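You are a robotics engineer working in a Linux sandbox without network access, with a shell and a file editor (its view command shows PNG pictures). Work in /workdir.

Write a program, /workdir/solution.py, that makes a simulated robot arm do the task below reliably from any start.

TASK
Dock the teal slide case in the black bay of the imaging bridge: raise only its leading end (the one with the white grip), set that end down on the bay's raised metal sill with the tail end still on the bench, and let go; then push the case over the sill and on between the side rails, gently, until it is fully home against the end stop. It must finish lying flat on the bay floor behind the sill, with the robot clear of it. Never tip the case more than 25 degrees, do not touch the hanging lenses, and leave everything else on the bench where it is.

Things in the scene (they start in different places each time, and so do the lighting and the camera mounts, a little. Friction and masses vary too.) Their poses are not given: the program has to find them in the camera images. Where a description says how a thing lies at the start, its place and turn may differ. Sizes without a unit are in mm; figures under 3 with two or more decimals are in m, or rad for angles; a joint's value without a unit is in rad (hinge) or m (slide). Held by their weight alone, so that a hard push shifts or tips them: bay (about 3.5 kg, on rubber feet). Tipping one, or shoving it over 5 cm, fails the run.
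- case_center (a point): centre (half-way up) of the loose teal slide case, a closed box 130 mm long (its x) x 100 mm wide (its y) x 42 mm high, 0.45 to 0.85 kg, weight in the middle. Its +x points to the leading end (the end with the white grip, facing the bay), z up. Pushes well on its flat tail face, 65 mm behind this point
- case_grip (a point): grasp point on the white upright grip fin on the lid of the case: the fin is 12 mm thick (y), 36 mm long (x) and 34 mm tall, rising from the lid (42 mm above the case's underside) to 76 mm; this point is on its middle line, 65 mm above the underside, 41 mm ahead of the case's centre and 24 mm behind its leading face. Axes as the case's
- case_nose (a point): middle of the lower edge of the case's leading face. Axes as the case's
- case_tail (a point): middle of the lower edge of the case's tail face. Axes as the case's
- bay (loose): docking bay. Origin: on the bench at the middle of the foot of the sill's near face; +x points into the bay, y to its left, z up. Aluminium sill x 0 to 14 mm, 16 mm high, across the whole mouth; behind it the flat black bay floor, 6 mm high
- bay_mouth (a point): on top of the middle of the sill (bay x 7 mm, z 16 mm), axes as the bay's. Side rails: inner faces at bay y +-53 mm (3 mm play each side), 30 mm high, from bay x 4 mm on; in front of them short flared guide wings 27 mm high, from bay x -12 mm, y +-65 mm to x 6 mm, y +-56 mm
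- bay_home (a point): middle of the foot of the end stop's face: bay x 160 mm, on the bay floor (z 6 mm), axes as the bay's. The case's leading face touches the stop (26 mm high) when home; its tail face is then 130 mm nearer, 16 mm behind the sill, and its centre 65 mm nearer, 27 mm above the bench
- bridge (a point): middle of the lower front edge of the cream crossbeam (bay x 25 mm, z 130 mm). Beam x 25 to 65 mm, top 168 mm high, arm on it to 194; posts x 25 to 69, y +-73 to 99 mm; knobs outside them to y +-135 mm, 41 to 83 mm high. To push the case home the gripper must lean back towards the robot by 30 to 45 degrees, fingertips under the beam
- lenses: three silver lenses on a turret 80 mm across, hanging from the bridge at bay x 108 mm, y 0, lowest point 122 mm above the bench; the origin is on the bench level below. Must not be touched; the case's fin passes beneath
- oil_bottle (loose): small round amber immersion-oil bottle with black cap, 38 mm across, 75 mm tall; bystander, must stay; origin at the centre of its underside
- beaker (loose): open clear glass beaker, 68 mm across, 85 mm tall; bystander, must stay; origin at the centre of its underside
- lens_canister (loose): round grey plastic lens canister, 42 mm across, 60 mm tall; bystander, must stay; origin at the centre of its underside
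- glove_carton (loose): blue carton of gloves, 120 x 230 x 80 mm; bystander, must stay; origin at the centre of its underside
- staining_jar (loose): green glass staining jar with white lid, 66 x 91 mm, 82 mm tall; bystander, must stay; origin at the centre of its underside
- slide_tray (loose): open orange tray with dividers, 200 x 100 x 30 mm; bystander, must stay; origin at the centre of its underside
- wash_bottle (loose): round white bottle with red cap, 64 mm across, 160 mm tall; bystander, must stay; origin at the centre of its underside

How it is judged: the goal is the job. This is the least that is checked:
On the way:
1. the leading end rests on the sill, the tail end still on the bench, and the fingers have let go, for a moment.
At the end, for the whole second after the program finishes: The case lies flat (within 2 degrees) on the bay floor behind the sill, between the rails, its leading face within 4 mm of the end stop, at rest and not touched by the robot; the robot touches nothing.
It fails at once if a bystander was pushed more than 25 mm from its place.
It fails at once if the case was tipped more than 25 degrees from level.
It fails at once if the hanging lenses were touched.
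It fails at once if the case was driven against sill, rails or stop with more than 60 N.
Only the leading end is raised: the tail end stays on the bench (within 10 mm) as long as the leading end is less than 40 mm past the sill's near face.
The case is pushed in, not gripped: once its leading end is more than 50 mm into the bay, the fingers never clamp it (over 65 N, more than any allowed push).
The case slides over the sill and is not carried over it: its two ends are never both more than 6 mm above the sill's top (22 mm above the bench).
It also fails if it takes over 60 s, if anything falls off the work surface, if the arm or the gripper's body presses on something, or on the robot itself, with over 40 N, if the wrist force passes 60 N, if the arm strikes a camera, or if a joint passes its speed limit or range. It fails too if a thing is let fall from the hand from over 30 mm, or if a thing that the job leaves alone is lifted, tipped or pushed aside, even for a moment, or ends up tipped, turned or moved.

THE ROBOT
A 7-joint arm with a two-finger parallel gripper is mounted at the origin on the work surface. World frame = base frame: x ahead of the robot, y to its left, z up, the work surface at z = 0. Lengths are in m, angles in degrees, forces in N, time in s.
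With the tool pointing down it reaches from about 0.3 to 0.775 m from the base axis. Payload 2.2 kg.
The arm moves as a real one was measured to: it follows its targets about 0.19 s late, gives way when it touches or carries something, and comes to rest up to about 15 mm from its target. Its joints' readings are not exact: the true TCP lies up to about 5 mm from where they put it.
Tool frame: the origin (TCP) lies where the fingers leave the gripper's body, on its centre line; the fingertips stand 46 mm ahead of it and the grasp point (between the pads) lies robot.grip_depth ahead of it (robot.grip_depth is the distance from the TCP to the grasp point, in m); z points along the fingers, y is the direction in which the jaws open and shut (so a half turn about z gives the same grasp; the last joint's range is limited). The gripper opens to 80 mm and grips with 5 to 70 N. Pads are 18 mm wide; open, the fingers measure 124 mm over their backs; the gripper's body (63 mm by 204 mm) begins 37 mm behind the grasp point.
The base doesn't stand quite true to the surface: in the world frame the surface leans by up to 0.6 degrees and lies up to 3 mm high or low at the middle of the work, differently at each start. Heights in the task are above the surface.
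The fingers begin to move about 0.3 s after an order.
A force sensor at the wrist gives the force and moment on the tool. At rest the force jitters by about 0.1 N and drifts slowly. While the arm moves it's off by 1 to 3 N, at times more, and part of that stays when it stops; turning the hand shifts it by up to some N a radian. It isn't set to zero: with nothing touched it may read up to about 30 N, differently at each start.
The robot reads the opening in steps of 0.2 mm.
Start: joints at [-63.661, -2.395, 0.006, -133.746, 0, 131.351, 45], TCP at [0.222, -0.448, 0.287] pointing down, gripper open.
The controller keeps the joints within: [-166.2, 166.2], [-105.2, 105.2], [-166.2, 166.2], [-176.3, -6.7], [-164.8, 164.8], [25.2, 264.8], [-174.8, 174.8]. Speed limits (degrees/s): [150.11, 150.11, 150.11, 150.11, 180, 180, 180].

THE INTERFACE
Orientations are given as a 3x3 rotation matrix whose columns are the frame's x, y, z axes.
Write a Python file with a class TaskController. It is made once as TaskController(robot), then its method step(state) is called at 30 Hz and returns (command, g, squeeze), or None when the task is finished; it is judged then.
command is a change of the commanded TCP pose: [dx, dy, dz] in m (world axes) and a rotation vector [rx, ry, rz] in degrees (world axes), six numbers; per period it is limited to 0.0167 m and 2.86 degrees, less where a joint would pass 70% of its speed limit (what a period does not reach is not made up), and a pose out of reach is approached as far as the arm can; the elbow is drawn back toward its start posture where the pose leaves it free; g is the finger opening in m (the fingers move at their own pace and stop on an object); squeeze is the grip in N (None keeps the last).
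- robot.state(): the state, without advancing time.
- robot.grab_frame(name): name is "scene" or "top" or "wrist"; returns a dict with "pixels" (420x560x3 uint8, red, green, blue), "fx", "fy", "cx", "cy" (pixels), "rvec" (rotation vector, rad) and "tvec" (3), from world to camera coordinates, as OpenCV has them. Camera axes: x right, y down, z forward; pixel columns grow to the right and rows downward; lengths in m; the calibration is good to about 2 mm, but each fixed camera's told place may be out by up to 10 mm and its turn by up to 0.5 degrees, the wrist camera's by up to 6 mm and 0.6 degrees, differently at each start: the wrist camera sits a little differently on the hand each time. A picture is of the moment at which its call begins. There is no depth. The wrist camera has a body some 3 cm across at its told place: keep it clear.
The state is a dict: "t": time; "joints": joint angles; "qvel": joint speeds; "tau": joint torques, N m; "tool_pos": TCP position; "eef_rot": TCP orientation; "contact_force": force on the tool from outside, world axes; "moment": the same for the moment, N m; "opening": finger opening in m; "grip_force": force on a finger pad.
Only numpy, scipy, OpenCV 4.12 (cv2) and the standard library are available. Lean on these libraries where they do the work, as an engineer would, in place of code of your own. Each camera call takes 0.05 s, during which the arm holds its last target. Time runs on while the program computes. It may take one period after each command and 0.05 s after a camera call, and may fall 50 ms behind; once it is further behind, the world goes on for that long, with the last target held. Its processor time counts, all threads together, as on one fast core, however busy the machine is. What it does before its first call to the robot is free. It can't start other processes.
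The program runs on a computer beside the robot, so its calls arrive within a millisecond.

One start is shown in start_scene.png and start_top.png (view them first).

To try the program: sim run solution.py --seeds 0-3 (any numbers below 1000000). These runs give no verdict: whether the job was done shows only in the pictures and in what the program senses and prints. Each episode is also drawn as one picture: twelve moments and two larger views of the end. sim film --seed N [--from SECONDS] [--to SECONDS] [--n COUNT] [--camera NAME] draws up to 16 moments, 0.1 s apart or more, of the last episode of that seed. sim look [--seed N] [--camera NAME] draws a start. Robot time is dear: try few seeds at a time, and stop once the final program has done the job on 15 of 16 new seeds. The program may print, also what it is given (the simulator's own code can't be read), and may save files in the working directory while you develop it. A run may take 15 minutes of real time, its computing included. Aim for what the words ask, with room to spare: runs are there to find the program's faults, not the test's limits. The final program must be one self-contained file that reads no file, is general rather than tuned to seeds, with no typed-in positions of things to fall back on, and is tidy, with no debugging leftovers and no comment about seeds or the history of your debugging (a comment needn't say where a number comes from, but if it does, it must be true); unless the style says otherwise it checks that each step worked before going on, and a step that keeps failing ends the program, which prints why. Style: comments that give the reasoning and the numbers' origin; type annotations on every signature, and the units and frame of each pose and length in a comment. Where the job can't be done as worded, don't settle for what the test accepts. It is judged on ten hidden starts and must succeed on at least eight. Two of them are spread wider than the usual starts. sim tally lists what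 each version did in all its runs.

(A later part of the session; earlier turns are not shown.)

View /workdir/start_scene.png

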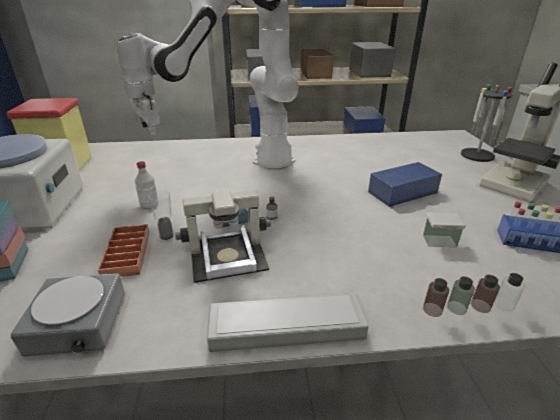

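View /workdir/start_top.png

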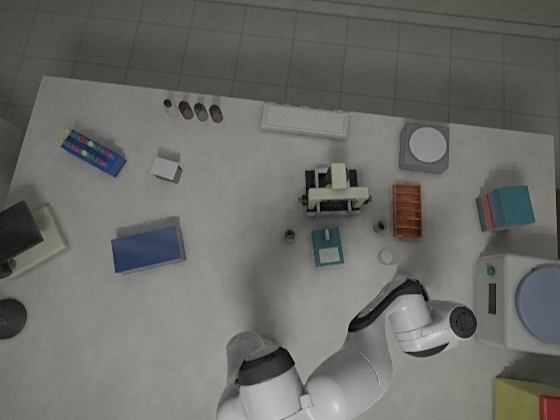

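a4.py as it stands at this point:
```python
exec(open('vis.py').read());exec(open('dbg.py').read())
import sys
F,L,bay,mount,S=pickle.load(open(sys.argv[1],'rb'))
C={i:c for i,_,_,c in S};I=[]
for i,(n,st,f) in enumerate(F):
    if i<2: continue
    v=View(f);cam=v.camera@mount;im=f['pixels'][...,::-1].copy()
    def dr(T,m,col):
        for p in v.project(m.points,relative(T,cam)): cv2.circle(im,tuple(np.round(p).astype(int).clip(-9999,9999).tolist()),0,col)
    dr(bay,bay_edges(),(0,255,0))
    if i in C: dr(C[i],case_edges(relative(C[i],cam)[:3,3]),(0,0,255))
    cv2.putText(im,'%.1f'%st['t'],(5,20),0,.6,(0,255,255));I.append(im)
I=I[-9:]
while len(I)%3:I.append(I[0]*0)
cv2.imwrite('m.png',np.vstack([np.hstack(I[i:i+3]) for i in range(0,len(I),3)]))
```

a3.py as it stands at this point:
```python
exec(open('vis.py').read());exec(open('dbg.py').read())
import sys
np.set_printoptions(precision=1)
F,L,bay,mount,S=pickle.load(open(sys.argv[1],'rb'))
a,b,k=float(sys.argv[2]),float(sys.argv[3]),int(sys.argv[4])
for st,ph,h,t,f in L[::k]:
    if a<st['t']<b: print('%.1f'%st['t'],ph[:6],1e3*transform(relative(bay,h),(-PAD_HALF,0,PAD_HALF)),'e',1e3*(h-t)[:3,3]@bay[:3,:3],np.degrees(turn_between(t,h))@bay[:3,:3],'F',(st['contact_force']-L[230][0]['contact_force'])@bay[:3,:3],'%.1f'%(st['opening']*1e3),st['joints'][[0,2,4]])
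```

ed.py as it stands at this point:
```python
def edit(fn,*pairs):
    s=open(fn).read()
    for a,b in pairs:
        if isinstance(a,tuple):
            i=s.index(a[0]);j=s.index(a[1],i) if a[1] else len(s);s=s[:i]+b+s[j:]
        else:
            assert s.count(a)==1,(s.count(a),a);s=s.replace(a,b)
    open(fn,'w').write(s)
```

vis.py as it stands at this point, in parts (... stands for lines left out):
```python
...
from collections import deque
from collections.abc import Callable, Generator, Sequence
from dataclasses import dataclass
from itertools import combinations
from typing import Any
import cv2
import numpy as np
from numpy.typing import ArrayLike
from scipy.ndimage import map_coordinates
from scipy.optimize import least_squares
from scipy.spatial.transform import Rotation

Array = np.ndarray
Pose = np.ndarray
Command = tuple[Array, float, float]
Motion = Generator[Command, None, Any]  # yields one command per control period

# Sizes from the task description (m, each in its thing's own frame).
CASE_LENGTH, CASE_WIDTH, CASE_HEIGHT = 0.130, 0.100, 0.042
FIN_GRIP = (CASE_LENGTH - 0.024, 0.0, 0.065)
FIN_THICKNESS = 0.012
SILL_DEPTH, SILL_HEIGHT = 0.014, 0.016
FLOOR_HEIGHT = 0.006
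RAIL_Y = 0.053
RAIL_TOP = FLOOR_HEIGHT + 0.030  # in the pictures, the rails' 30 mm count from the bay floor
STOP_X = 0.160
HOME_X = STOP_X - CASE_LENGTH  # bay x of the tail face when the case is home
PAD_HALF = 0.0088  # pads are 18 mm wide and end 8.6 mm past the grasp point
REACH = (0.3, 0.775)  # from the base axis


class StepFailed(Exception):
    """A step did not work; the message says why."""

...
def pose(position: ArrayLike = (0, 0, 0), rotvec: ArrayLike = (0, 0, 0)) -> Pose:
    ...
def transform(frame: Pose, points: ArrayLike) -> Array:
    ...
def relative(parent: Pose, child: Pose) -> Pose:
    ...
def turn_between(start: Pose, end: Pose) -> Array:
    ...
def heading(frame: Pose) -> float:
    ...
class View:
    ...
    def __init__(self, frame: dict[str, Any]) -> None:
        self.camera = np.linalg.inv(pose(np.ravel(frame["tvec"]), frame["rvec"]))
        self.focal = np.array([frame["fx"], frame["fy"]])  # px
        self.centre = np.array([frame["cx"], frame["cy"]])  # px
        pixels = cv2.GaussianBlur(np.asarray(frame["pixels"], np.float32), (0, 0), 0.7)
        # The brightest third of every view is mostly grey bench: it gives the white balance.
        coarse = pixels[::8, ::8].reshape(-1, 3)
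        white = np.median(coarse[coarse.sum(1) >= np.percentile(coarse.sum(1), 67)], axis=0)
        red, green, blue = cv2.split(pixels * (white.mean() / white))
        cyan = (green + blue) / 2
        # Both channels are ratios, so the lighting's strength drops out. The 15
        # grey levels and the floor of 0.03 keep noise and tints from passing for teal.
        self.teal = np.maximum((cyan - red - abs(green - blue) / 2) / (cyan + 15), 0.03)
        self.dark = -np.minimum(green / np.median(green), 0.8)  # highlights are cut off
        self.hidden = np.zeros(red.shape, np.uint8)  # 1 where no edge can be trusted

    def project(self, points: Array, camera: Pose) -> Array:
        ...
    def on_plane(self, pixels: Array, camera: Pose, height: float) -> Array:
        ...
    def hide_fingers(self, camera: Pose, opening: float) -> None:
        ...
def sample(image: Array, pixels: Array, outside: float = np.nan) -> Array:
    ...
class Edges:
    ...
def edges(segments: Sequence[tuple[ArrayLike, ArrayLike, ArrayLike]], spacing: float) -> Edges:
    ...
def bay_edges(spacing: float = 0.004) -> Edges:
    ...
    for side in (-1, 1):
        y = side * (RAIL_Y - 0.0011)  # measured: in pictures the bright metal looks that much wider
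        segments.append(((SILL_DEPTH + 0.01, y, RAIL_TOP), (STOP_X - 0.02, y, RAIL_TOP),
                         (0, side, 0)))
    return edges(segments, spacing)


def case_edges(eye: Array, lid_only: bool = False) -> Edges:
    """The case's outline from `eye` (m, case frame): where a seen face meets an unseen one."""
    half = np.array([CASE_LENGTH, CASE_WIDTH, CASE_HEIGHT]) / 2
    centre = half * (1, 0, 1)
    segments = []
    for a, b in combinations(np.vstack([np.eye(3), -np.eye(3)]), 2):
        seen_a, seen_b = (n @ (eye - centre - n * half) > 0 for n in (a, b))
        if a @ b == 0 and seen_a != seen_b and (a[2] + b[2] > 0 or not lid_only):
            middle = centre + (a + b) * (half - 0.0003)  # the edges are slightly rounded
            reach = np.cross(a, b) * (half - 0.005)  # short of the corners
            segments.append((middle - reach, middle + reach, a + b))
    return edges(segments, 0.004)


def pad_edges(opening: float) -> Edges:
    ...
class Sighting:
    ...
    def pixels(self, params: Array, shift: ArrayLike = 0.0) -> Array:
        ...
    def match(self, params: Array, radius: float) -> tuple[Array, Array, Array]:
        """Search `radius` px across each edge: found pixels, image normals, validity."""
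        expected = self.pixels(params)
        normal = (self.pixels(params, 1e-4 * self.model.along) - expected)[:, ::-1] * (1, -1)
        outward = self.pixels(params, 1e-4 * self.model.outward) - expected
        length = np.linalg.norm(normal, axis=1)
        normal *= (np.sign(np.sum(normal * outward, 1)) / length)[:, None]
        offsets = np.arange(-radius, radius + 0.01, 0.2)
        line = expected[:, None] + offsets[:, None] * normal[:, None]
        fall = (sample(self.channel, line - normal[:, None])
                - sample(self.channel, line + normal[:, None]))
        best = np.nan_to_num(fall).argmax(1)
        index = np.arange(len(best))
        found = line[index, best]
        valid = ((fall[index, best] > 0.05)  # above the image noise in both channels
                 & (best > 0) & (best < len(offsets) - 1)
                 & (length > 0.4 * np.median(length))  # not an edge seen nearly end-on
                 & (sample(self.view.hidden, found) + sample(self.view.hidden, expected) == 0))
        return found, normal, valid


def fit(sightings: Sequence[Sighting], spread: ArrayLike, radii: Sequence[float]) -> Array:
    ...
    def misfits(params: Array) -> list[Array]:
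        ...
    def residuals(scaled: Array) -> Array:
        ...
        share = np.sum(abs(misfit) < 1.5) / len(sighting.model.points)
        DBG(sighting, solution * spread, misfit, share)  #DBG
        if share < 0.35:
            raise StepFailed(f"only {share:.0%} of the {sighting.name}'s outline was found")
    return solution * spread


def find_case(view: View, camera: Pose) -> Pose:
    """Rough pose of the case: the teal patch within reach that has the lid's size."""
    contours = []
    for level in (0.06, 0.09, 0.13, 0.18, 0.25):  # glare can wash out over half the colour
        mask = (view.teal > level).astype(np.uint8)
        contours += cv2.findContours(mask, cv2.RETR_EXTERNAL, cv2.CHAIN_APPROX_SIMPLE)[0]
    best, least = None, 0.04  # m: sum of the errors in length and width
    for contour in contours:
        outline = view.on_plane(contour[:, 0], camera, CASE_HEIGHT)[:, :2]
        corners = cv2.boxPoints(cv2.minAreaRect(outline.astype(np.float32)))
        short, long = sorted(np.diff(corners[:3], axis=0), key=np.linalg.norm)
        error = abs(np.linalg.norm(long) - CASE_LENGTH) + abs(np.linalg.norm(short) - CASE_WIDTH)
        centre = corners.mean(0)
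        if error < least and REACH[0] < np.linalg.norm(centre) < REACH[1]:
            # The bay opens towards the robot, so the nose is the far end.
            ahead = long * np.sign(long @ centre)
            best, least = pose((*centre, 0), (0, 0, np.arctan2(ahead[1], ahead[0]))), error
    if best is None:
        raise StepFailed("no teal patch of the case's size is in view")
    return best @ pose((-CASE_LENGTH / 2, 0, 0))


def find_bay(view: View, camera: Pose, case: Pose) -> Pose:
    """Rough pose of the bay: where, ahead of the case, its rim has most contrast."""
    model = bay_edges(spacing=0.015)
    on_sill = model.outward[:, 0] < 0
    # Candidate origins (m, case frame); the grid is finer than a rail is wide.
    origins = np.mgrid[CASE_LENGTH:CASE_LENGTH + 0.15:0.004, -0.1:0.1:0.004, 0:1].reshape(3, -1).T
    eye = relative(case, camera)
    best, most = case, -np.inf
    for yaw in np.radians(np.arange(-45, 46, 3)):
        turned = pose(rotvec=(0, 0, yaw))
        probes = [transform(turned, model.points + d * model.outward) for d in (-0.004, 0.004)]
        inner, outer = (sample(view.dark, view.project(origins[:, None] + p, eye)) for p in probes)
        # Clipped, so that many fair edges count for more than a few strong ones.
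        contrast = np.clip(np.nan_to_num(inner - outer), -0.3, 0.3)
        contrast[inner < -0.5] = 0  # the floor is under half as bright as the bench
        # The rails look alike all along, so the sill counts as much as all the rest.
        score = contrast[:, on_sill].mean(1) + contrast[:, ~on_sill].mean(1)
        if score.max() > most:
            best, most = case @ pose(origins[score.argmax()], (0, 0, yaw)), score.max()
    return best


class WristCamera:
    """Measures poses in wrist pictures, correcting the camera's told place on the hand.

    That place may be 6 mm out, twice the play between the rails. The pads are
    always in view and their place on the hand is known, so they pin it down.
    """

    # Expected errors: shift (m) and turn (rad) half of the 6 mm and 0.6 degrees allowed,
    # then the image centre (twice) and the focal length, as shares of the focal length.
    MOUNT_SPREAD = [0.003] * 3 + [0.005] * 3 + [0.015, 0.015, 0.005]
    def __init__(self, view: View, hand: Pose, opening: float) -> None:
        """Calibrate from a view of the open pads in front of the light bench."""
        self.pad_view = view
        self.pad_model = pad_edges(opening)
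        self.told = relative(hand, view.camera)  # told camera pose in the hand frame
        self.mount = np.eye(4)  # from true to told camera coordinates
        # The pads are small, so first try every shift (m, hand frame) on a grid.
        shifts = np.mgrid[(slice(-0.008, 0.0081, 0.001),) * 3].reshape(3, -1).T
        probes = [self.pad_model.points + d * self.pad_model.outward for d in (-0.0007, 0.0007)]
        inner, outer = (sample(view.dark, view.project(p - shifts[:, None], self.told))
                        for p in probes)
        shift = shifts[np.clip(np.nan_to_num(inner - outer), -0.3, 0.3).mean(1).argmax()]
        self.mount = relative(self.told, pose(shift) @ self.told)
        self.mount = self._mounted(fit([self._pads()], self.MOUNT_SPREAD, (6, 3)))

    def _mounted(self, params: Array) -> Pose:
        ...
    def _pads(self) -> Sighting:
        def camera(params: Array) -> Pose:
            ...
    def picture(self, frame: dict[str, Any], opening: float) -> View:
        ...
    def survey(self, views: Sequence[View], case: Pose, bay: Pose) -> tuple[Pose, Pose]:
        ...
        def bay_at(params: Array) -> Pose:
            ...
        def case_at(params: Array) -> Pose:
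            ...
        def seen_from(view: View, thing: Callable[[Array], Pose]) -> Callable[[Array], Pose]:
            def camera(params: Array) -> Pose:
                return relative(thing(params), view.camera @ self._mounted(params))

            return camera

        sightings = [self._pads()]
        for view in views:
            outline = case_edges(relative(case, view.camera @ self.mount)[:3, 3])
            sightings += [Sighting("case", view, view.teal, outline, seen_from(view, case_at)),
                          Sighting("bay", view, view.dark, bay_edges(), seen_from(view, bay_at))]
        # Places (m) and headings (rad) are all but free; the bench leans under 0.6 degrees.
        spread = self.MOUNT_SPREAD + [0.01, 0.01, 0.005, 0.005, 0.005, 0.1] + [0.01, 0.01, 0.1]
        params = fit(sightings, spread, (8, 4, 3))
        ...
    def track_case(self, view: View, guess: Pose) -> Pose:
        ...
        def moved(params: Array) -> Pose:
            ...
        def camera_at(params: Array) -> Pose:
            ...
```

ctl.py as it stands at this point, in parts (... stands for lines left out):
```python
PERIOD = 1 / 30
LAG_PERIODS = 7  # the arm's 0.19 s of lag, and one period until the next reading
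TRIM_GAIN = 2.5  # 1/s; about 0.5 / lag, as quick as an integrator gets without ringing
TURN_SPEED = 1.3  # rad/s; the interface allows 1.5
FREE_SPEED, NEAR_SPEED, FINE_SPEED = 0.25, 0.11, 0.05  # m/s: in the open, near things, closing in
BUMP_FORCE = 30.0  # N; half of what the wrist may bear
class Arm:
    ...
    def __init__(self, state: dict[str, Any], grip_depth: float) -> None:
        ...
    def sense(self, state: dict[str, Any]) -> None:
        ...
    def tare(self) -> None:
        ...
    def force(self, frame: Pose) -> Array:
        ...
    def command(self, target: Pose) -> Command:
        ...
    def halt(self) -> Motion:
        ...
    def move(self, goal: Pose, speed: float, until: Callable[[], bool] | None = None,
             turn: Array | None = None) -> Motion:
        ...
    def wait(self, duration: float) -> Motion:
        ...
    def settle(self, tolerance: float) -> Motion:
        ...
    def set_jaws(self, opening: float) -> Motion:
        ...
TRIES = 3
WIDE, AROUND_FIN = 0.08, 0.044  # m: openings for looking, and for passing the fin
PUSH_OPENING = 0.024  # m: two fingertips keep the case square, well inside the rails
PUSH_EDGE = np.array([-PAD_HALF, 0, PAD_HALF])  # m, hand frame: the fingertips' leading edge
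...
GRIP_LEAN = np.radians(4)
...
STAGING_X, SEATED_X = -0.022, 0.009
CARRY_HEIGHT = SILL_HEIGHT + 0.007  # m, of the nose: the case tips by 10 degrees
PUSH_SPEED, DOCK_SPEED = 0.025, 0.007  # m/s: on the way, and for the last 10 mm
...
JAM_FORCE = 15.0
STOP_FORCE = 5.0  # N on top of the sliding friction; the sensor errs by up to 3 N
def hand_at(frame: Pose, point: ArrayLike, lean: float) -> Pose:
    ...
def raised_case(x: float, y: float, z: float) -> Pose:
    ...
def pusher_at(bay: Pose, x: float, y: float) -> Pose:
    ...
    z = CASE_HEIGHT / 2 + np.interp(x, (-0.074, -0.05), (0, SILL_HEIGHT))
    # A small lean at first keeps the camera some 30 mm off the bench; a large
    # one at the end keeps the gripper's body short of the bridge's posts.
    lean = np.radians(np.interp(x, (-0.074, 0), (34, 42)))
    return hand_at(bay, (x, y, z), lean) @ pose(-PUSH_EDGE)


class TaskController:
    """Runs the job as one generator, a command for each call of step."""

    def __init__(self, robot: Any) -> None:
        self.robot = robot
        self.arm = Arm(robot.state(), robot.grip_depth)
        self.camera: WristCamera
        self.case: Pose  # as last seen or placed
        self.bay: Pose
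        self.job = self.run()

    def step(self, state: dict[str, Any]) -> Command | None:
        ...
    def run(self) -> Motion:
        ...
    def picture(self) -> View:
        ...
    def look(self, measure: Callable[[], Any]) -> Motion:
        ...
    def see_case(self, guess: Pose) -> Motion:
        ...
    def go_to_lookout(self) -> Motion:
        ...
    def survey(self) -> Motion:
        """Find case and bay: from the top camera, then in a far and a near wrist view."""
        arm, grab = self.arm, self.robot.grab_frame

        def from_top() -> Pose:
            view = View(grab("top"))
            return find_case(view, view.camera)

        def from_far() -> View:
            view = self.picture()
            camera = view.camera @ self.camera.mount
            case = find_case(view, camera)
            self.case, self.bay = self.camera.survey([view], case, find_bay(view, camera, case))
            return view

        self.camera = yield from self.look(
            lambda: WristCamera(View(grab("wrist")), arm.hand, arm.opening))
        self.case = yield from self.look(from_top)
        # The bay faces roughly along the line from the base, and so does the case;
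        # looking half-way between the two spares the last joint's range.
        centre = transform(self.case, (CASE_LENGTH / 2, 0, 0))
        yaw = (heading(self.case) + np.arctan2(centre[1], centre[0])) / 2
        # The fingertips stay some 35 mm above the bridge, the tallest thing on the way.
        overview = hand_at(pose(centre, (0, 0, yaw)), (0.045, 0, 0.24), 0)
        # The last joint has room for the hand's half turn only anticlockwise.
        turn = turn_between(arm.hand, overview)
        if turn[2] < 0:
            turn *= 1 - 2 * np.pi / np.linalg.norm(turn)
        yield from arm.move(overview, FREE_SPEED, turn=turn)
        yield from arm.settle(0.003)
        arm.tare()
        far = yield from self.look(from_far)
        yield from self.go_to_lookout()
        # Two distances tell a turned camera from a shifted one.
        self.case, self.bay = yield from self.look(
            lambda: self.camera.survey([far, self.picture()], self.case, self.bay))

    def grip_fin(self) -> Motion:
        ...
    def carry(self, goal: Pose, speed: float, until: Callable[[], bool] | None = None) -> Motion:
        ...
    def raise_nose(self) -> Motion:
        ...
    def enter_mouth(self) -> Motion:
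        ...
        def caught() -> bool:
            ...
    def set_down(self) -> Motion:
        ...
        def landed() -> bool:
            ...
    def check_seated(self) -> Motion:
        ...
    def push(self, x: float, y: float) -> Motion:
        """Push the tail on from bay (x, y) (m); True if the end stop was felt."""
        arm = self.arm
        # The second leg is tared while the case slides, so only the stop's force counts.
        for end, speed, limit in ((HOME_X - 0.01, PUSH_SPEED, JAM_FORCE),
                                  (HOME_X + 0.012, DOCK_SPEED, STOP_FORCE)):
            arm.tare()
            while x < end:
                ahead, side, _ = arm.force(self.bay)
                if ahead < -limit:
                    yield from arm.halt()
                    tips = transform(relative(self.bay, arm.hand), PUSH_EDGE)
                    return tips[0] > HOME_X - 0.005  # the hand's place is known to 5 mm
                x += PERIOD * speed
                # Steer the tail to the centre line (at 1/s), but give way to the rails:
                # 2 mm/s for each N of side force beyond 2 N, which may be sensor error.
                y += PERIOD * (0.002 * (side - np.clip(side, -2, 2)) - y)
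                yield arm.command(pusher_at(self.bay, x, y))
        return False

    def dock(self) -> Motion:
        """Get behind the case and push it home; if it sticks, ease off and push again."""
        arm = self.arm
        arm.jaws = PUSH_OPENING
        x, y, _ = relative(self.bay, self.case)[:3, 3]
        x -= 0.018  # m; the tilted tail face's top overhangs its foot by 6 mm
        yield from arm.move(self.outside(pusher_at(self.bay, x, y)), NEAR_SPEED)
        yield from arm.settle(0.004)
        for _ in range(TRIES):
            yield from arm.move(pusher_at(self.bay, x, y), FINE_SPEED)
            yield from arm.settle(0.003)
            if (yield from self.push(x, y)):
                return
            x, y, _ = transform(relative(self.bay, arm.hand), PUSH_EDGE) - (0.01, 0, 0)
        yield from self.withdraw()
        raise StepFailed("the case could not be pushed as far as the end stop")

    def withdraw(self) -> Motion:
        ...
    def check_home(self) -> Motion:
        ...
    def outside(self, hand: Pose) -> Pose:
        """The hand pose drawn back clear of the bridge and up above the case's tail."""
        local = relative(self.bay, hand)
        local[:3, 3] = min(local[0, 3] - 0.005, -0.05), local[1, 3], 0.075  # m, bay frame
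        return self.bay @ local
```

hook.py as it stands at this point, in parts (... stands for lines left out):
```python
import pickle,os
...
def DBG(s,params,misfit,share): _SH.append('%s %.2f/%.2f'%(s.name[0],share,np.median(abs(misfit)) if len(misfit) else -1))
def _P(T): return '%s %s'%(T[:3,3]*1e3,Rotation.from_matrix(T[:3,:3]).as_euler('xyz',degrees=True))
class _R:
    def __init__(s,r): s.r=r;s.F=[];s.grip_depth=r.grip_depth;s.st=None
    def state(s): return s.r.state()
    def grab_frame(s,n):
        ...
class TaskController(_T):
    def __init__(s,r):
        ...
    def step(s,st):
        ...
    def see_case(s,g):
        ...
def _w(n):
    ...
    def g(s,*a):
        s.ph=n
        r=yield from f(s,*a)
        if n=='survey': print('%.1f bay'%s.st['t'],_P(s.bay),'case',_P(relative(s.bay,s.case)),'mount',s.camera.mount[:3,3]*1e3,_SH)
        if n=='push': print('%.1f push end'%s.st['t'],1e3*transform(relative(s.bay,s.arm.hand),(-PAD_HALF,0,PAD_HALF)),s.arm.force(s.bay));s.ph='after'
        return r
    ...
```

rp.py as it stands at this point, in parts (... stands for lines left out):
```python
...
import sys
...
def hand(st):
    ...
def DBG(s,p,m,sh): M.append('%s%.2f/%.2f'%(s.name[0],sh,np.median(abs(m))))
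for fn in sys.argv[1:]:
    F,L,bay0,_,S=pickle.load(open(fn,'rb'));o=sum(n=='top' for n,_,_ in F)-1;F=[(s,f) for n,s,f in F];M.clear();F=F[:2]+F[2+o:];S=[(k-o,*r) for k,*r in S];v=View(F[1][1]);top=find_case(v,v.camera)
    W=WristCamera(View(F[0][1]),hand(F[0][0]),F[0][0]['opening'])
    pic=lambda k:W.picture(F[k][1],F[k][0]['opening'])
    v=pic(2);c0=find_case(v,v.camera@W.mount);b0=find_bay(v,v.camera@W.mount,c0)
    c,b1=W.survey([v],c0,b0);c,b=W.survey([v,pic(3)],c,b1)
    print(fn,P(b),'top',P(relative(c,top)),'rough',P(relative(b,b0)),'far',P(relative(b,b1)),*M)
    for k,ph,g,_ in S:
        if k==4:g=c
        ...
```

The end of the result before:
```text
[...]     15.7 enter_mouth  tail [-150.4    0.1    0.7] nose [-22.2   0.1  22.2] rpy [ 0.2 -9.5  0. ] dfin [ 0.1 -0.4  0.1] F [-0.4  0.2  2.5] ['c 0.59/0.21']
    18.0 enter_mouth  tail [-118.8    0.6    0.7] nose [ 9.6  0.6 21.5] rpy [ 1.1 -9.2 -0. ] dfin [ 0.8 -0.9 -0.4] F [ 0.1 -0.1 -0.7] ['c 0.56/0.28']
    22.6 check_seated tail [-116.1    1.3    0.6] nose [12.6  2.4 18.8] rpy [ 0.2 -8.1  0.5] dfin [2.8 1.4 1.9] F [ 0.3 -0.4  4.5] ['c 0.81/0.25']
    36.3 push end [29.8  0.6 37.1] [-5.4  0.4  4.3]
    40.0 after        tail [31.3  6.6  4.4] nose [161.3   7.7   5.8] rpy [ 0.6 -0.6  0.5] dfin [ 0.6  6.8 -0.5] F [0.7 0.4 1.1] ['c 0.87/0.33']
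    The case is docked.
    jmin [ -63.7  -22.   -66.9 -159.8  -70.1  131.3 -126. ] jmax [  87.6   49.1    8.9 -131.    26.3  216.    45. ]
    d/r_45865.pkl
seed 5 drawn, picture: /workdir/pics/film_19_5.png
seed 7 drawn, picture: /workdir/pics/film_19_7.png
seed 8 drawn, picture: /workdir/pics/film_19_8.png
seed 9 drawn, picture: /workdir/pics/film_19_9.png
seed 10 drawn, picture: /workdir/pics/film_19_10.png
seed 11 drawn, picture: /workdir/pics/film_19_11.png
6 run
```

```bash
cd /workdir; python3 a4.py d/r_68297.pkl; OMP_NUM_THREADS=1 python3 rp.py d/r_68297.pkl | head -1; python3 a3.py d/r_45865.pkl 22.5 29 5;python3 a3.py d/r_45865.pkl 36 41 5
```

View /workdir/m.png

```text
d/r_68297.pkl [545.  196.8   3.4] [ 0.5 -0.2 -6.1] top [-7.1 -5.3 -3. ] [-0.4  0.3  1.8] rough [ 2.8  0.5 -3.4] [-0.5  0.2 -0.2] far [ 1.1 -1.8 -1. ] [-0.4  0.2 -0.2] g0.67/0.03 g0.67/0.07 c0.95/0.22 b0.88/0.17 g0.67/0.15 c0.94/0.23 b0.66/0.22 c0.82/0.43 b1.00/0.25
22.6 check_ [-67.5  -1.1 148.6] e [-2.7 -1.1  0.7] [ 0.   0.1 -0.1] F [-0.2 -0.2  0.6] 44.0 [18.1 -5.6 -8.5]
22.8 dock [-65.4  -0.2 147.6] e [-0.6 -0.2 -0.2] [ 0.   0.1 -0.1] F [ 0.3 -0.   0.6] 44.0 [17.9 -5.4 -8.5]
23.0 dock [-65.7  -0.1 146.3] e [ 0.9 -0.1  0.3] [-0.1  0.7  0. ] F [ 0.2 -0.4  0.9] 44.0 [17.9 -5.4 -8.6]
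23.2 dock [-66.2   1.2 142.9] e [6.4 1.1 3.1] [-0.3  1.2  0.5] F [0.5 0.2 1.4] 31.5 [ 18.   -5.5 -11.7]
23.3 dock [-72.4  -0.8 133.2] e [ 9.4 -1.1  2.9] [-0.8  0.8  0.4] F [0.6 0.1 0.7] 24.2 [ 20.1  -8.6 -21.3]
23.5 dock [-85.1  -3.2 120.6] e [ 8.  -3.7  1.9] [-0.9  0.5  0.2] F [0.  0.1 0.1] 24.0 [ 27.7 -18.4 -39. ]
23.7 dock [-101.5   -2.7  109.5] e [ 4.1 -3.4  3.4] [-0.1  1.5  0. ] F [-0.8  0.2  0.7] 24.0 [ 40.9 -33.5 -58.5]
23.8 dock [-117.4   -3.    98.9] e [ 0.3 -3.9  5.5] [ 1.5  4.4 -0.8] F [-1.1  0.4  0.6] 24.0 [ 57.  -50.5 -69.9]
24.0 dock [-128.1   -1.4   86. ] e [ 0.1 -2.4  3.5] [ 2.2  6.6 -1.4] F [-0.2 -0.8  0.4] 24.0 [ 71.8 -63.6 -64.2]
24.2 dock [-132.5   10.4   74.4] e [ 3.2  9.4 -0.9] [ 1.1  4.7 -1. ] F [-0.4  0.4 -0.2] 24.0 [ 81.2 -66.8 -50. ]
24.3 dock [-132.7   13.4   69.7] e [ 6.4 12.2 -2.8] [-0.6  1.3 -0.1] F [-1.1  0.7 -0. ] 24.0 [ 86.3 -66.9 -38.9]
24.5 dock [-129.9    5.6   72.8] e [ 9.1  4.3 -0.1] [-1.6 -1.3  0.3] F [-0.1  0.1  0.5] 24.0 [ 87.6 -66.7 -32.3]
24.7 dock [-129.8   -1.9   75.4] e [ 9.1 -3.2  2.3] [-2.  -2.2  0.4] F [-1.1 -0.9  0.5] 24.0 [ 87.3 -66.  -28. ]
24.8 dock [-133.5   -3.6   73.9] e [ 5.5 -5.   0.9] [-1.6 -1.9  0.4] F [-0.6 -0.7  0.2] 24.0 [ 86.3 -64.3 -24.8]
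25.0 dock [-137.    -1.9   73.3] e [ 2.  -3.2  0.4] [-0.6 -1.2  0.5] F [-0.6 -0.4 -0. ] 24.0 [ 84.6 -62.4 -22.3]
25.2 dock [-138.7    0.4   74.1] e [ 0.3 -1.1  1.4] [ 0.5 -0.7  0.6] F [-0.1 -0.5  0.3] 24.0 [ 82.9 -60.6 -20.1]
25.3 dock [-139.5    1.5   73.4] e [-0.6  0.1  2.4] [ 1.  -0.3  0.4] F [-0.4 -0.8  0.5] 24.0 [ 81.4 -58.7 -17.8]
25.5 dock [-140.9    1.6   69.4] e [-2.4  0.2  2.8] [1.  0.1 0.2] F [-0.5 -0.6  0.6] 24.0 [ 79.9 -56.4 -15.2]
25.7 dock [-143.2    0.2   62.6] e [-5.3 -1.1  2.5] [ 0.7  0.5 -0.1] F [-0.3 -0.1  0.7] 24.0 [ 78.2 -53.8 -12.5]
25.8 dock [-143.9    0.3   55.8] e [-6.7 -1.   3.4] [ 0.5  0.9 -0.3] F [-0.6 -0.2  0.8] 24.0 [ 76.1 -50.9  -9.8]
26.0 dock [-141.6    1.1   49.1] e [-5.2 -0.1  5. ] [ 0.4  1.1 -0.4] F [-0.5 -0.6  0.7] 24.0 [ 73.7 -48.1  -7.4]
26.2 dock [-138.2    1.1   40.7] e [-2.6 -0.1  4.6] [-0.1  1.2 -0.6] F [-0.2 -0.1  0.8] 24.0 [ 71.4 -45.4  -5.1]
26.3 dock [-135.4    1.4   32.2] e [-0.5  0.2  3. ] [-0.3  0.9 -0.5] F [-0.2 -0.3  0.9] 24.0 [ 69.3 -42.8  -2.9]
26.5 dock [-133.9    1.2   24.8] e [ 0.5 -0.   0.8] [-0.3  0.5 -0.3] F [-0.2 -0.   0.8] 24.0 [ 67.6 -40.6  -1. ]
26.7 dock [-133.2    0.8   19.8] e [ 0.9 -0.4 -1.4] [-0.3  0.1 -0.1] F [-0.1 -0.4  0.2] 24.0 [ 66.1 -38.8   0.8]
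26.8 dock [-132.7    0.6   18.1] e [ 1.4 -0.7 -2.9] [-0.3 -0.1  0.1] F [-0.2  0.   0.4] 24.0 [ 64.9 -37.4   2.3]
27.0 dock [-132.3    0.3   16.9] e [ 1.8 -1.  -4.2] [-0.4 -0.3  0.2] F [-0.2 -0.   0.3] 24.0 [ 64.  -36.3   3.6]
27.2 dock [-132.3    0.    15.8] e [ 1.8 -1.3 -5.3] [-0.4 -0.4  0.2] F [-0.3 -0.2  0.4] 24.0 [ 63.2 -35.3   4.8]
27.3 dock [-132.4    0.7   16.2] e [ 1.6 -0.6 -4.8] [-0.3 -0.4  0.2] F [-0.4 -0.4  0.3] 24.0 [ 62.5 -34.3   5.9]
27.5 dock [-131.7    2.4   18.5] e [ 2.3  1.  -2.6] [-0.  -0.4  0.2] F [-0.1 -0.1  0.3] 24.0 [ 61.6 -33.5   6.8]
27.7 dock [-130.9    3.6   20.7] e [ 3.2  2.3 -0.4] [ 0.3 -0.5  0.2] F [-0.4 -0.7  0.1] 24.0 [ 60.8 -32.6   7.7]
27.8 dock [-130.6    3.9   21.8] e [3.5 2.6 0.7] [ 0.4 -0.5  0.2] F [-0.3 -0.3  0.4] 24.0 [ 60.  -31.8   8.5]
28.0 dock [-131.5    3.2   21.8] e [2.6 1.8 0.7] [ 0.3 -0.4  0.2] F [-0.4 -0.1  0.4] 24.0 [ 59.4 -31.1   9.3]
28.2 push [-132.9    2.2   21.5] e [1.2 0.9 0.4] [ 0.2 -0.3  0.1] F [-0.5 -0.3  0.7] 24.0 [ 58.9 -30.4  10.1]
28.3 push [-132.5    1.    21.5] e [-1.7 -0.1  0.5] [ 0.1 -0.2  0.1] F [-0.6 -0.1  0.6] 24.0 [ 58.2 -29.8  10.5]
28.5 push [-130.9   -1.3   22.1] e [-4.4 -2.3  1. ] [ 0.1 -0.1  0.1] F [-0.8  0.2  0.5] 24.0 [ 57.3 -29.4  10.8]
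28.7 push [-127.4   -2.1   23. ] e [-5.  -2.9  1.9] [ 0.1 -0.2  0.1] F [-0.7 -0.   0.1] 24.0 [ 56.2 -28.9  10.9]
28.8 push [-122.2   -1.5   22.8] e [-4.  -2.2  1.7] [ 0.1 -0.2  0.1] F [-2.6 -0.5  2. ] 24.0 [ 55.2 -28.4  11. ]
29.0 push [-118.4   -0.5   22.4] e [-4.3 -1.1  1.3] [ 0.1 -0.1  0.1] F [-2.3 -0.7  2.2] 24.0 [ 54.4 -27.9  11.2]
36.2 push [29.6  0.6 37.1] e [-3.1  0.6  0.1] [0.  0.1 0. ] F [-5.4 -0.2  3.3] 24.0 [ 37.9 -22.   16.2]
36.3 after [29.8  0.6 37.1] e [ 0. -0. -0.] [-0.  0.  0.] F [-7.2 -0.2  4.3] 24.0 [ 37.8 -21.9  16.2]
36.5 after [29.8  0.6 37. ] e [ 0.1  0.  -0.1] [-0.  0.  0.] F [-7.3 -0.3  4.7] 24.0 [ 37.8 -21.9  16.2]
36.7 after [29.8  0.7 37. ] e [ 1.7  0.1 -0.7] [-0.  0.  0.] F [-7.  -0.5  4.6] 24.0 [ 37.8 -21.9  16.2]
36.8 after [29.7  0.7 37. ] e [ 4.8  0.1 -2. ] [-0.  0.  0.] F [-6.6 -0.9  4.7] 24.0 [ 37.8 -21.9  16.2]
37.0 after [29.5  0.7 36.8] e [ 8.4  0.  -3.7] [-0.  0.  0.] F [-4.6 -0.4  4.1] 24.0 [ 37.8 -21.8  16.3]
37.2 after [28.5  0.3 36.1] e [11.  -0.3 -5.8] [-0.1  0.1 -0.1] F [-0.5 -0.2  0.4] 24.0 [ 37.8 -21.7  16.6]
37.3 after [25.9 -1.2 34.8] e [10.7 -1.8 -8. ] [-0.2  0.4 -0.2] F [-0.3 -0.   0.2] 24.0 [ 37.9 -21.7  16.8]
37.5 after [21.1 -1.2 36.2] e [ 7.3 -1.7 -7.3] [-0.3  0.5 -0.3] F [ 0.  -0.2 -0.1] 24.0 [ 38.3 -21.7  17.2]
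37.7 after [11.1  0.8 42.9] e [ 6.3  0.2 -6.1] [-0.1  0.3 -0.2] F [ 0.2 -0.  -0.4] 24.0 [ 39.3 -21.7  18.1]
37.8 after [-4.8  3.7 52.9] e [ 5.   3.1 -4.8] [ 0.2  0.1 -0. ] F [-0.7  0.1 -0.1] 24.0 [ 41.  -21.7  19.5]
38.0 after [-22.3   5.4  63.7] e [ 2.6  4.8 -3.1] [0.3 0.1 0.1] F [-1.1 -0.1  0.5] 24.0 [ 42.8 -21.8  21.1]
38.2 after [-35.8   4.2  72.5] e [-0.3  3.6 -0.5] [0.3 0.3 0.1] F [-0.8 -0.1  0.4] 24.0 [ 44.4 -22.2  22.2]
38.3 after [-41.1   1.3  78.4] e [-3.2  0.6  2.6] [ 0.1 -0.1  0.2] F [-0.6  0.2  0.2] 24.0 [ 45.  -22.7  22.5]
38.5 after [-40.9  -4.   84.9] e [ 0.4 -4.4 -3.5] [-0.7 -1.6 -0.1] F [-0.6 -0.3 -1.2] 30.1 [ 46.  -24.3  23.1]
38.7 after [-39.   -5.4 101.2] e [ 6.7 -5.4 -3.2] [-1.1 -2.5 -0.3] F [ 0.4 -0.8 -0.2] 46.3 [ 49.2 -28.1  25.1]
38.8 after [-42.5   0.7 118.2] e [5.4 0.7 6. ] [-0. -2. -0.] F [-0.2  0.5  1.7] 63.0 [ 52.8 -31.6  26.3]
39.0 after [-50.1   3.  120.3] e [-2.2  2.9  8.4] [ 0.6 -0.5  0.1] F [-0.4 -0.5  0.8] 78.1 [ 53.6 -32.1  26.3]
39.2 after [-54.4  -0.  116.5] e [-6.4 -0.   4.7] [0.3 0.3 0. ] F [-0.5 -0.   0.3] 79.9 [ 53.7 -32.1  26.3]
39.3 after [-55.4  -0.6 115.5] e [-7.4 -0.6  3.8] [0.3 0.4 0. ] F [-0.1  0.1  0.7] 80.1 [ 53.7 -32.1  26.2]
39.5 after [-55.3  -0.6 114.9] e [-7.3 -0.7  3.3] [0.1 0.5 0.4] F [-0.4 -0.   0.5] 80.1 [ 53.5 -32.1  25.8]
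39.7 after [-54.6  -2.5 113.6] e [-6.6 -2.5  1.9] [-0.2  0.6  0.5] F [-0.5 -0.3  0.9] 80.1 [ 53.2 -32.1  25.1]
39.8 after [-52.4  -3.4 112.7] e [-4.4 -3.4  1. ] [-0.3  0.5  0.3] F [-0.4  0.1  0.4] 80.1 [ 52.9 -32.1  24.4]
40.0 after [-49.8  -2.6 112.1] e [-1.8 -2.6  0.4] [-0.2  0.4  0.1] F [-0.3  0.1  0.8] 80.1 [ 52.7 -32.1  23.9]
Traceback (most recent call last):
  File "/workdir/rp.py", line 22, in <module>
    print('    first touch',next(p for p,f in Q if f[0]<-1.2),'end',Q[-1][0])
                            ~~~~^^^^^^^^^^^^^^^^^^^^^^^^^^^^^
StopIteration
```

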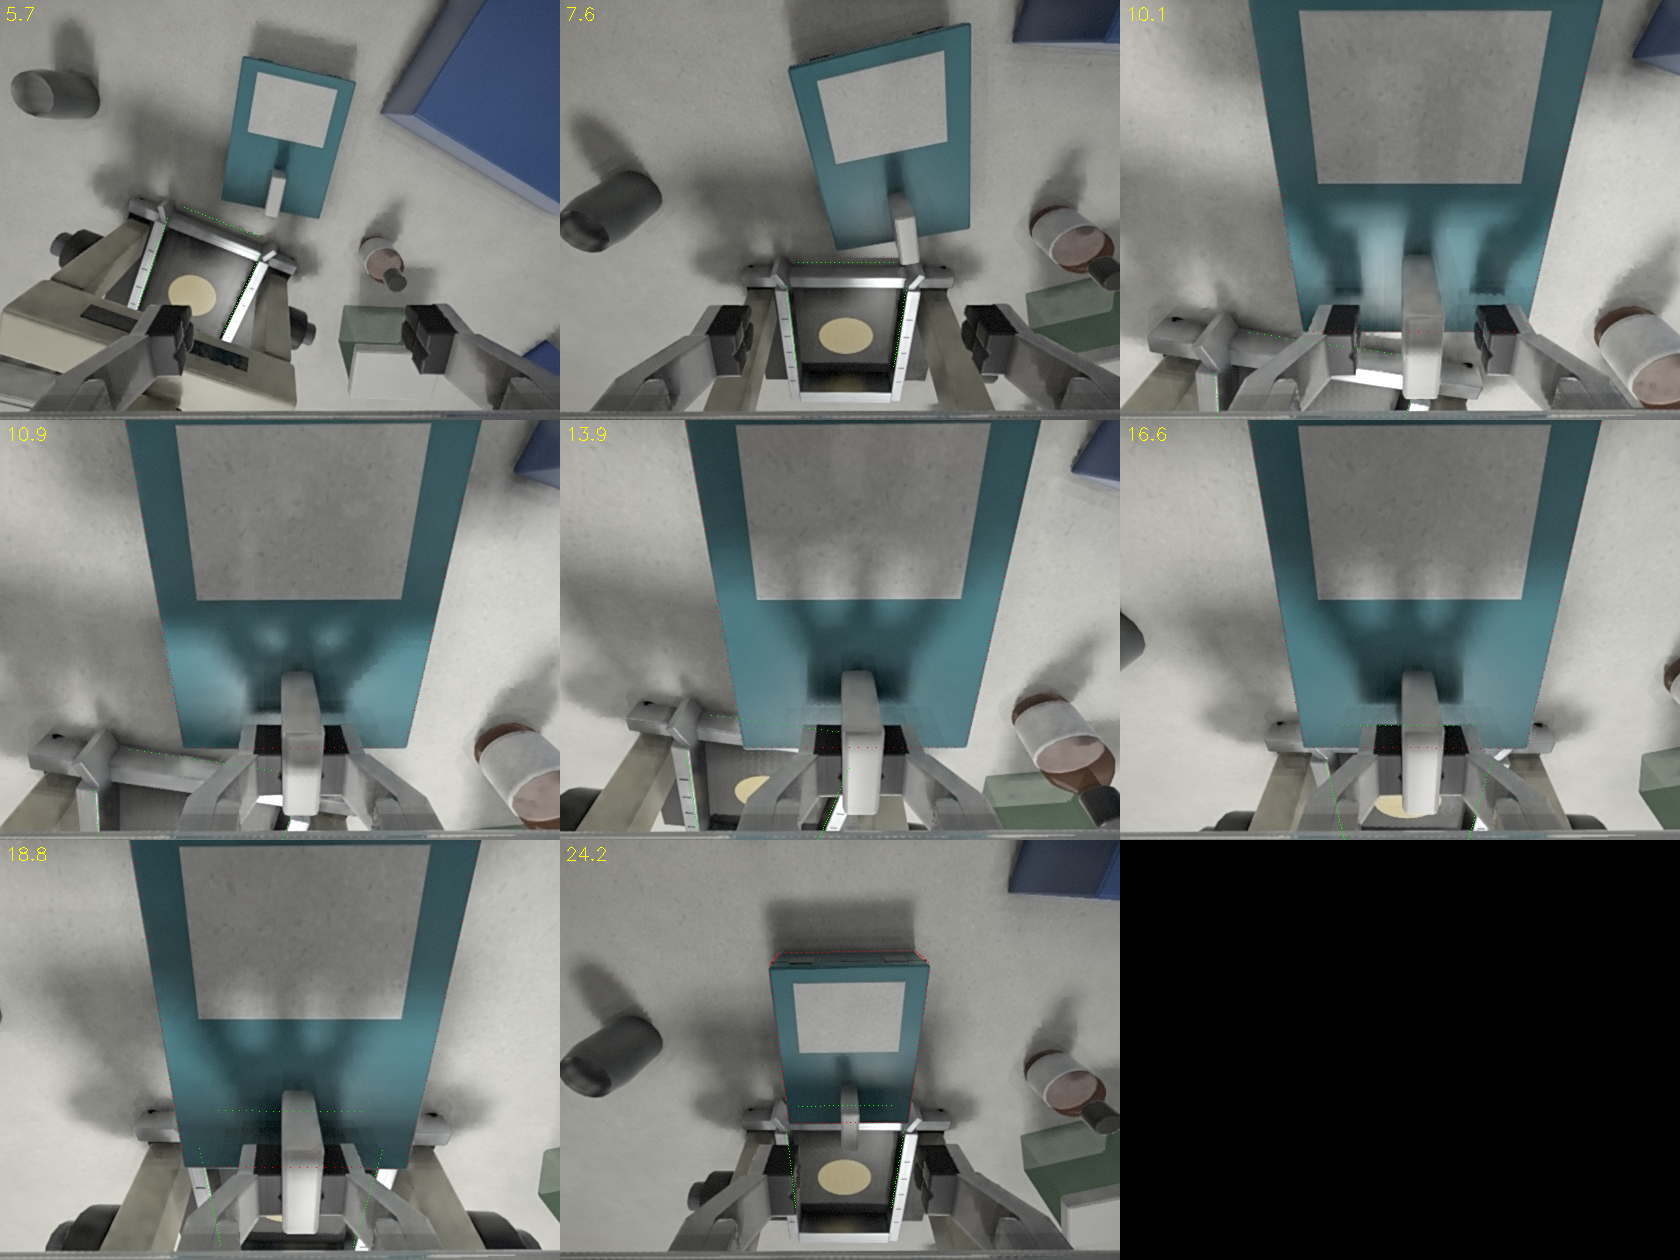

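```bash
cd /workdir; python3 - <<'E'
exec(open('vis.py').read());exec(open('dbg.py').read())
import glob
for fn in glob.glob('d/r_*'):
    F,L,bay,mount,S=pickle.load(open(fn,'rb'));f=F[S[0][0]-1][2];v=View(f);cam=relative(bay,v.camera@mount)
    im=f['pixels'].astype(float);p=v.project(np.array([.09 if '68297' not in fn else .12,0,.006]),cam).astype(int)
    g=im[...,0];th=(g[p[1],p[0]]+g[p[1],p[0]+34])/2
    n,lab=cv2.connectedComponents((g>th).astype(np.uint8));c=cv2.findContours((lab==lab[p[1],p[0]]).astype(np.uint8),0,1)[0][0]
    print(fn,np.round(np.hstack(cv2.fitEllipse((1e3*v.on_plane(c[:,0],cam,.006)[:,:2]).astype(np.float32))),1),im[p[1],p[0]],v.dark[p[1],p[0]],v.dark[p[1],p[0]+34])
    if '68297' in fn: print('carton,bottle,canister',v.on_plane(np.array([[453,42],[497,228],[72,195]]),cam,0)*1e3)
E
for s in $(seq 12 31); do sim look --seed $s --camera top; done > looks.txt; python3 -c "
import cv2,numpy as np
I=[cv2.putText(cv2.imread(l.split()[1])[90:330,90:430].copy(),str(12+i),(5,20),0,.6,(0,255,255)) for i,l in enumerate(open('looks.txt'))]
cv2.imwrite('m.png',np.vstack([np.hstack(I[i:i+5]) for i in range(0,20,5)]))"
```

View /workdir/m.png

```text
d/r_1593.pkl [97.   2.7 59.8 60.1 65.2] [137. 128.  93.] -0.8 -0.25588694
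d/r_7088.pkl [ 97.1   3.   59.4  60.8 128.9] [140. 131.  95.] -0.8 -0.2160689
d/r_52885.pkl [98.3  2.9 60.1 60.8 80.7] [132. 124.  88.] -0.8 -0.2968025
d/r_49228.pkl [98.9  0.2 59.9 60.6 92.7] [132. 123.  89.] -0.8 -0.21642227
d/r_68297.pkl [131.9   1.5  60.1  61.3 101.3] [170. 160. 127.] -0.8 -0.8
carton,bottle,canister [[-158.12  107.58    0.  ]
 [ -11.96  190.83    0.  ]
 [ -47.   -182.72    0.  ]]
d/r_45865.pkl [ 98.    2.1  58.8  60.9 121.6] [134. 124.  91.] -0.8 -0.20353924
d/r_57519.pkl [96.7  2.9 59.9 60.5 99.2] [125. 115.  84.] -0.8 -0.27415153
d/r_7667.pkl [ 97.6   1.3  60.3  61.2 124.6] [103.  96.  70.] -0.7535706 -0.28556696
d/r_12300.pkl [ 96.7   3.9  59.3  62.  110.9] [108. 101.  72.] -0.8 -0.19266015
```

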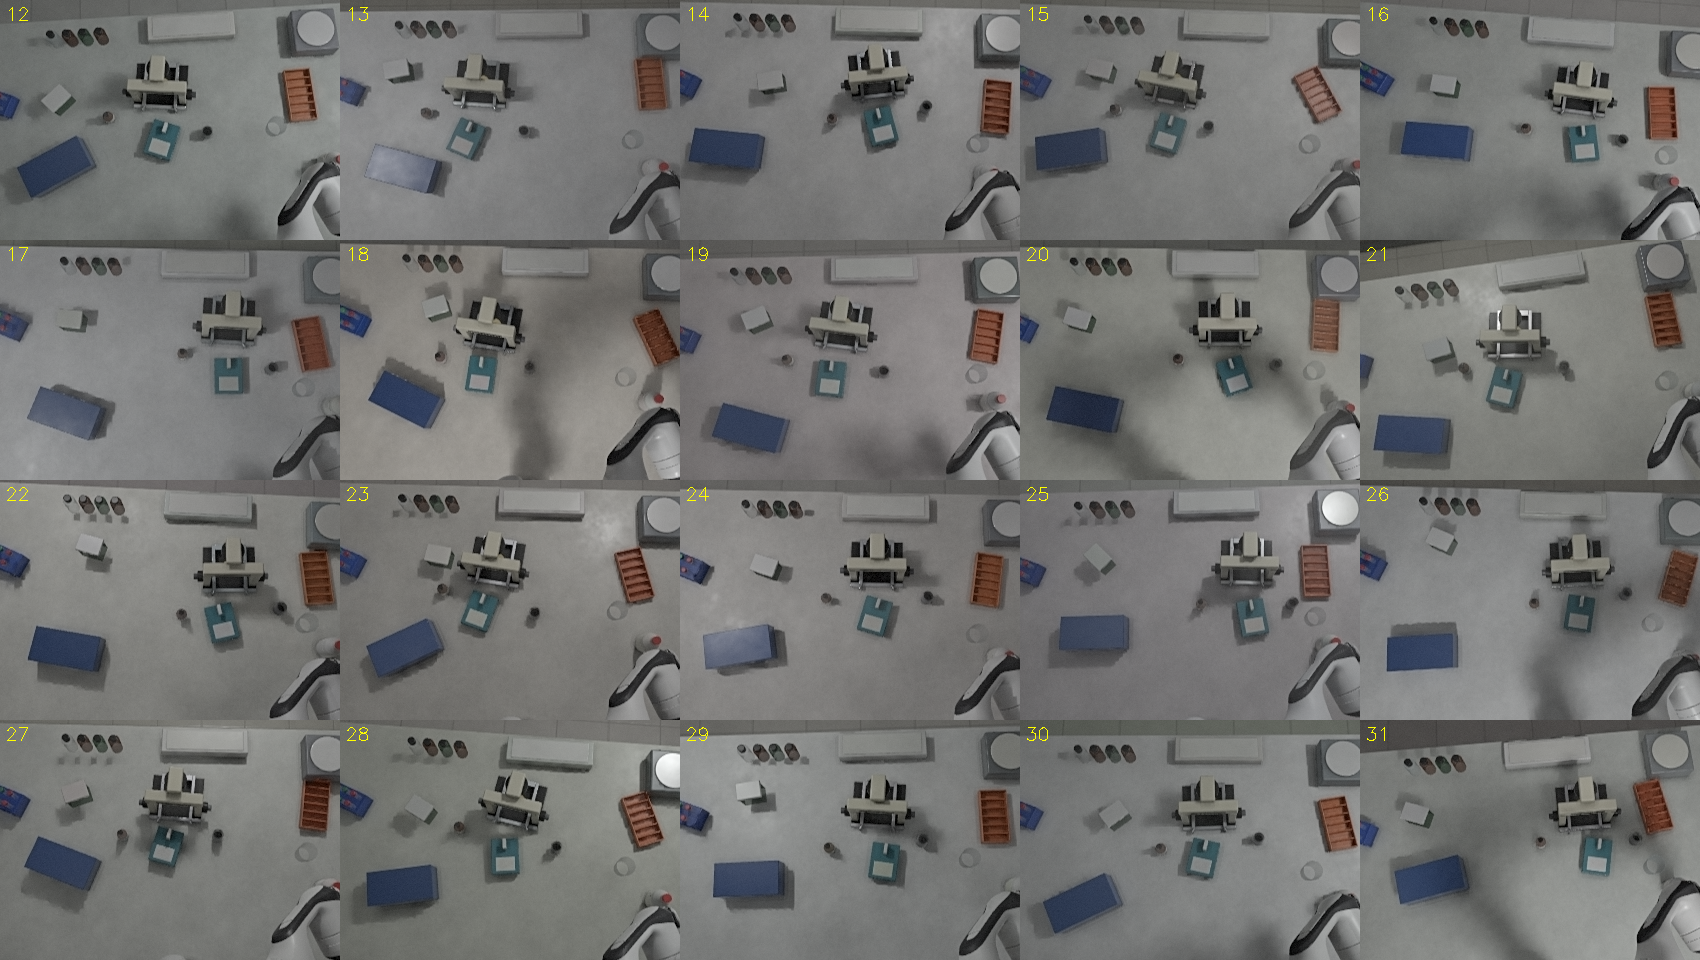

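```bash
cd /workdir; python3 - <<'E'
from ed import edit
edit('vis.py',
('''PAD_HALF = 0.0088''','''DISC_X, DISC_RADIUS = 0.098, 0.030  # the yellow disc on the bay floor, measured in pictures
PAD_HALF = 0.0088'''),
("# Sizes from the task description (m, each in its thing's own frame).","# Sizes (m, each in its thing's own frame), from the task description unless noted."),
("# Both channels are ratios","# The channels are ratios"),("in both channels","in every channel"),
('''        self.dark =''','''        self.yellow = (red - blue) / (red + 15)
        self.blue = (blue - np.maximum(red, green)) / (blue + 15)
        self.dark ='''),
('''def case_edges(''','''def disc_edges(count: int = 48) -> Edges:
    """The outline of the yellow disc on the bay floor (bay frame)."""
    angle = np.linspace(0, 2 * np.pi, count, endpoint=False)
    outward = np.c_[np.cos(angle), np.sin(angle), np.zeros(count)]
    return Edges((DISC_X, 0, FLOOR_HEIGHT) + DISC_RADIUS * outward,
                 np.cross((0, 0, 1), outward), outward)


def case_edges('''),
(('def find_bay','\n\nclass WristCamera'),'''def find_bay(view: View, camera: Pose, case: Pose) -> Pose:
    """Rough pose of the bay: where, ahead of the case, its disc and rim have most contrast.

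    The rim alone is not enough: against the light, the sill's foot looks like it.
    """
    # Candidate origins (m, case frame); the grid is finer than a rail is wide.
    origins = np.mgrid[CASE_LENGTH:CASE_LENGTH + 0.15:0.004, -0.1:0.1:0.004, 0:1].reshape(3, -1).T
    parts = ((view.yellow, disc_edges(12)), (view.dark, bay_edges(0.02)))
    best, most = case, -np.inf
    for yaw in np.radians(np.arange(-45, 46, 3)):
        turned = pose(rotvec=(0, 0, yaw))
        eye, shifts = relative(case @ turned, camera), origins @ turned[:3, :3]
        score = sum(contrast(view, channel, model, eye, shifts, 0.004) for channel, model in parts)
        if score.max() > most:
            best, most = case @ pose(origins[score.argmax()]) @ turned, score.max()
    return best


def find_carton(view: View, camera: Pose) -> Array:
    """Bench points (m, in the camera pose's parent frame) covered by the blue carton, if any."""
    mask = cv2.morphologyEx((view.blue > 0.15).astype(np.uint8), cv2.MORPH_OPEN, np.ones((7, 7)))
    return view.on_plane(np.argwhere(mask > view.hidden)[:, ::-1], camera, 0)
'''),
('''def find_case(''','''def contrast(view: View, channel: Array, model: Edges, camera: Pose, shifts: Array,
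             reach: float) -> Array:
    """Mean fall of the channel from `reach` (m) inside the edges to as far outside.

    One value for each shift of the model; shifts (m) and camera are in its frame.
    """
    inner, outer = (
        sample(channel, view.project(shifts[:, None] + model.points + d * model.outward, camera))
        for d in (-reach, reach))
    # Clipped, so that many fair edges count for more than a few strong ones.
    return np.clip(np.nan_to_num(inner - outer), -0.25, 0.25).mean(1)


def find_case('''),
(('        probes = [self.pad_model','        self.mount = self._mounted(fit'),'''        score = contrast(view, view.dark, self.pad_model, self.told, shifts, 0.0007)
        self.mount = relative(self.told, pose(-shifts[score.argmax()]) @ self.told)
'''),
('''            sightings += [Sighting("case", view, view.teal, outline, seen_from(view, case_at)),
                          Sighting("bay", view, view.dark, bay_edges(), seen_from(view, bay_at))]
''','''            sightings += [
                Sighting("case", view, view.teal, outline, seen_from(view, case_at)),
                Sighting("bay", view, view.dark, bay_edges(), seen_from(view, bay_at)),
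                Sighting("disc", view, view.yellow, disc_edges(), seen_from(view, bay_at))]
'''))
edit('ctl.py',
(('        # The bay faces roughly','        # The last joint has room'),'''        # Over the case, with all of it and the bay's mouth in view. The fingertips stay
        # some 35 mm above the bridge, the tallest thing on the way.
        overview = hand_at(self.case, (0.112, 0, 0.24), np.radians(3))
'''),
('''            lambda: self.camera.survey([far, self.picture()], self.case, self.bay))
''','''            lambda: self.camera.survey([far, self.picture()], self.case, self.bay))
        self.sidestep = sidestep(find_carton(far, relative(self.bay, far.camera @ self.camera.mount)))
'''),
('''        self.bay: Pose
''','''        self.bay: Pose
        self.sidestep = 0.0  # m, bay y: from the tail's middle to where it is pushed
'''),
('''class TaskController:''','''def sidestep(obstacle: Array) -> float:
    """How far off centre (m, bay y) to push, to spare an obstacle's points (m, bay frame).

    The gripper's body, 102 mm to each side, sweeps low over the 250 mm before the sill.
    It should pass at 20 mm, but beyond 14 mm both fingers would push on one side.
    """
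    x, y, _ = obstacle.T
    beside = y[(x > -0.25) & (x < 0) & (abs(y) > CASE_WIDTH / 2)]
    if not beside.size:
        return 0.0
    nearest = beside[abs(beside).argmin()]
    return float(-np.sign(nearest) * np.clip(0.102 + 0.02 - abs(nearest), 0, 0.014))


class TaskController:'''),
("(side - np.clip(side, -2, 2)) - y)","(side - np.clip(side, -2, 2)) + self.sidestep - y)"),
('''overhangs its foot by 6 mm
''','''overhangs its foot by 6 mm
        y += self.sidestep
        # Leaning back takes the wrist past its singularity, where the elbow has to swing.
'''),
("self.outside(pusher_at(self.bay, x, y)), NEAR_SPEED)","self.outside(pusher_at(self.bay, x, y)), 0.7 * NEAR_SPEED)"),
("local[1, 3], 0.075","local[1, 3], 0.085"),
("up above the case's tail.","up above case and carton."),
)
edit('hook.py',("s.camera.mount[:3,3]*1e3,_SH)","'side',s.sidestep,*_SH[-7:])"))
edit('rp.py',("    for k,ph,g,_ in S:\n","    q=find_carton(v,relative(b,v.camera@W.mount));q=q[(q[:,0]>-.25)&(q[:,0]<0)];print('   carton',len(q),q[abs(q[:,1]).argmin()]*1e3 if len(q) else '')\n    for k,ph,g,_ in S:\n"),("    print('    first","    if Q: print('    first"))
E
OMP_NUM_THREADS=1 python3 rp.py d/r_* | grep -v -E 'enter|raise|seated'
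```

```text
d/r_12300.pkl [587.9 135.5   2.2] [ 0.2 -0.4 -4.9] top [-0.4 -7.6 -0.8] [-0.3  0.3 -0.1] rough [ 3.3 -8.2 -2.2] [-0.2  0.4  0.4] far [ 0.3 -6.7 -1.1] [-0.3  0.  -0.7] g0.67/0.08 g0.67/0.10 c0.96/0.23 b0.87/0.21 d0.40/1.37 g0.67/0.08 c0.96/0.37 b0.87/0.32 d0.44/1.03 c0.68/0.20 b0.88/0.48 d0.44/0.60
   carton 2553 [-217.3  199.2    0. ]
    grip_fin [-189.    8.    1.] [-64.6 -29.7  -0.7] c0.55/0.22
      shift [ 1.6 -2.9 -0.4]
    grip_fin [-190.4   11.3    1.3] [-65.4 -24.4  -0.3] c0.57/0.20
    after [31.9  4.7  5.8] [161.8   8.1   2.2] c0.86/0.21
    first touch [-120.8   -1.5   23.2] end [30.5  0.6 36.8]
Traceback (most recent call last):
  File "/workdir/rp.py", line 13, in <module>
    c,b1=W.survey([v],c0,b0);c,b=W.survey([v,pic(3)],c,b1)
                                 ~~~~~~~~^^^^^^^^^^^^^^^^^
  File "<string>", line 389, in survey
  File "<string>", line 261, in fit
StepFailed: only 33% of the disc's outline was found
```

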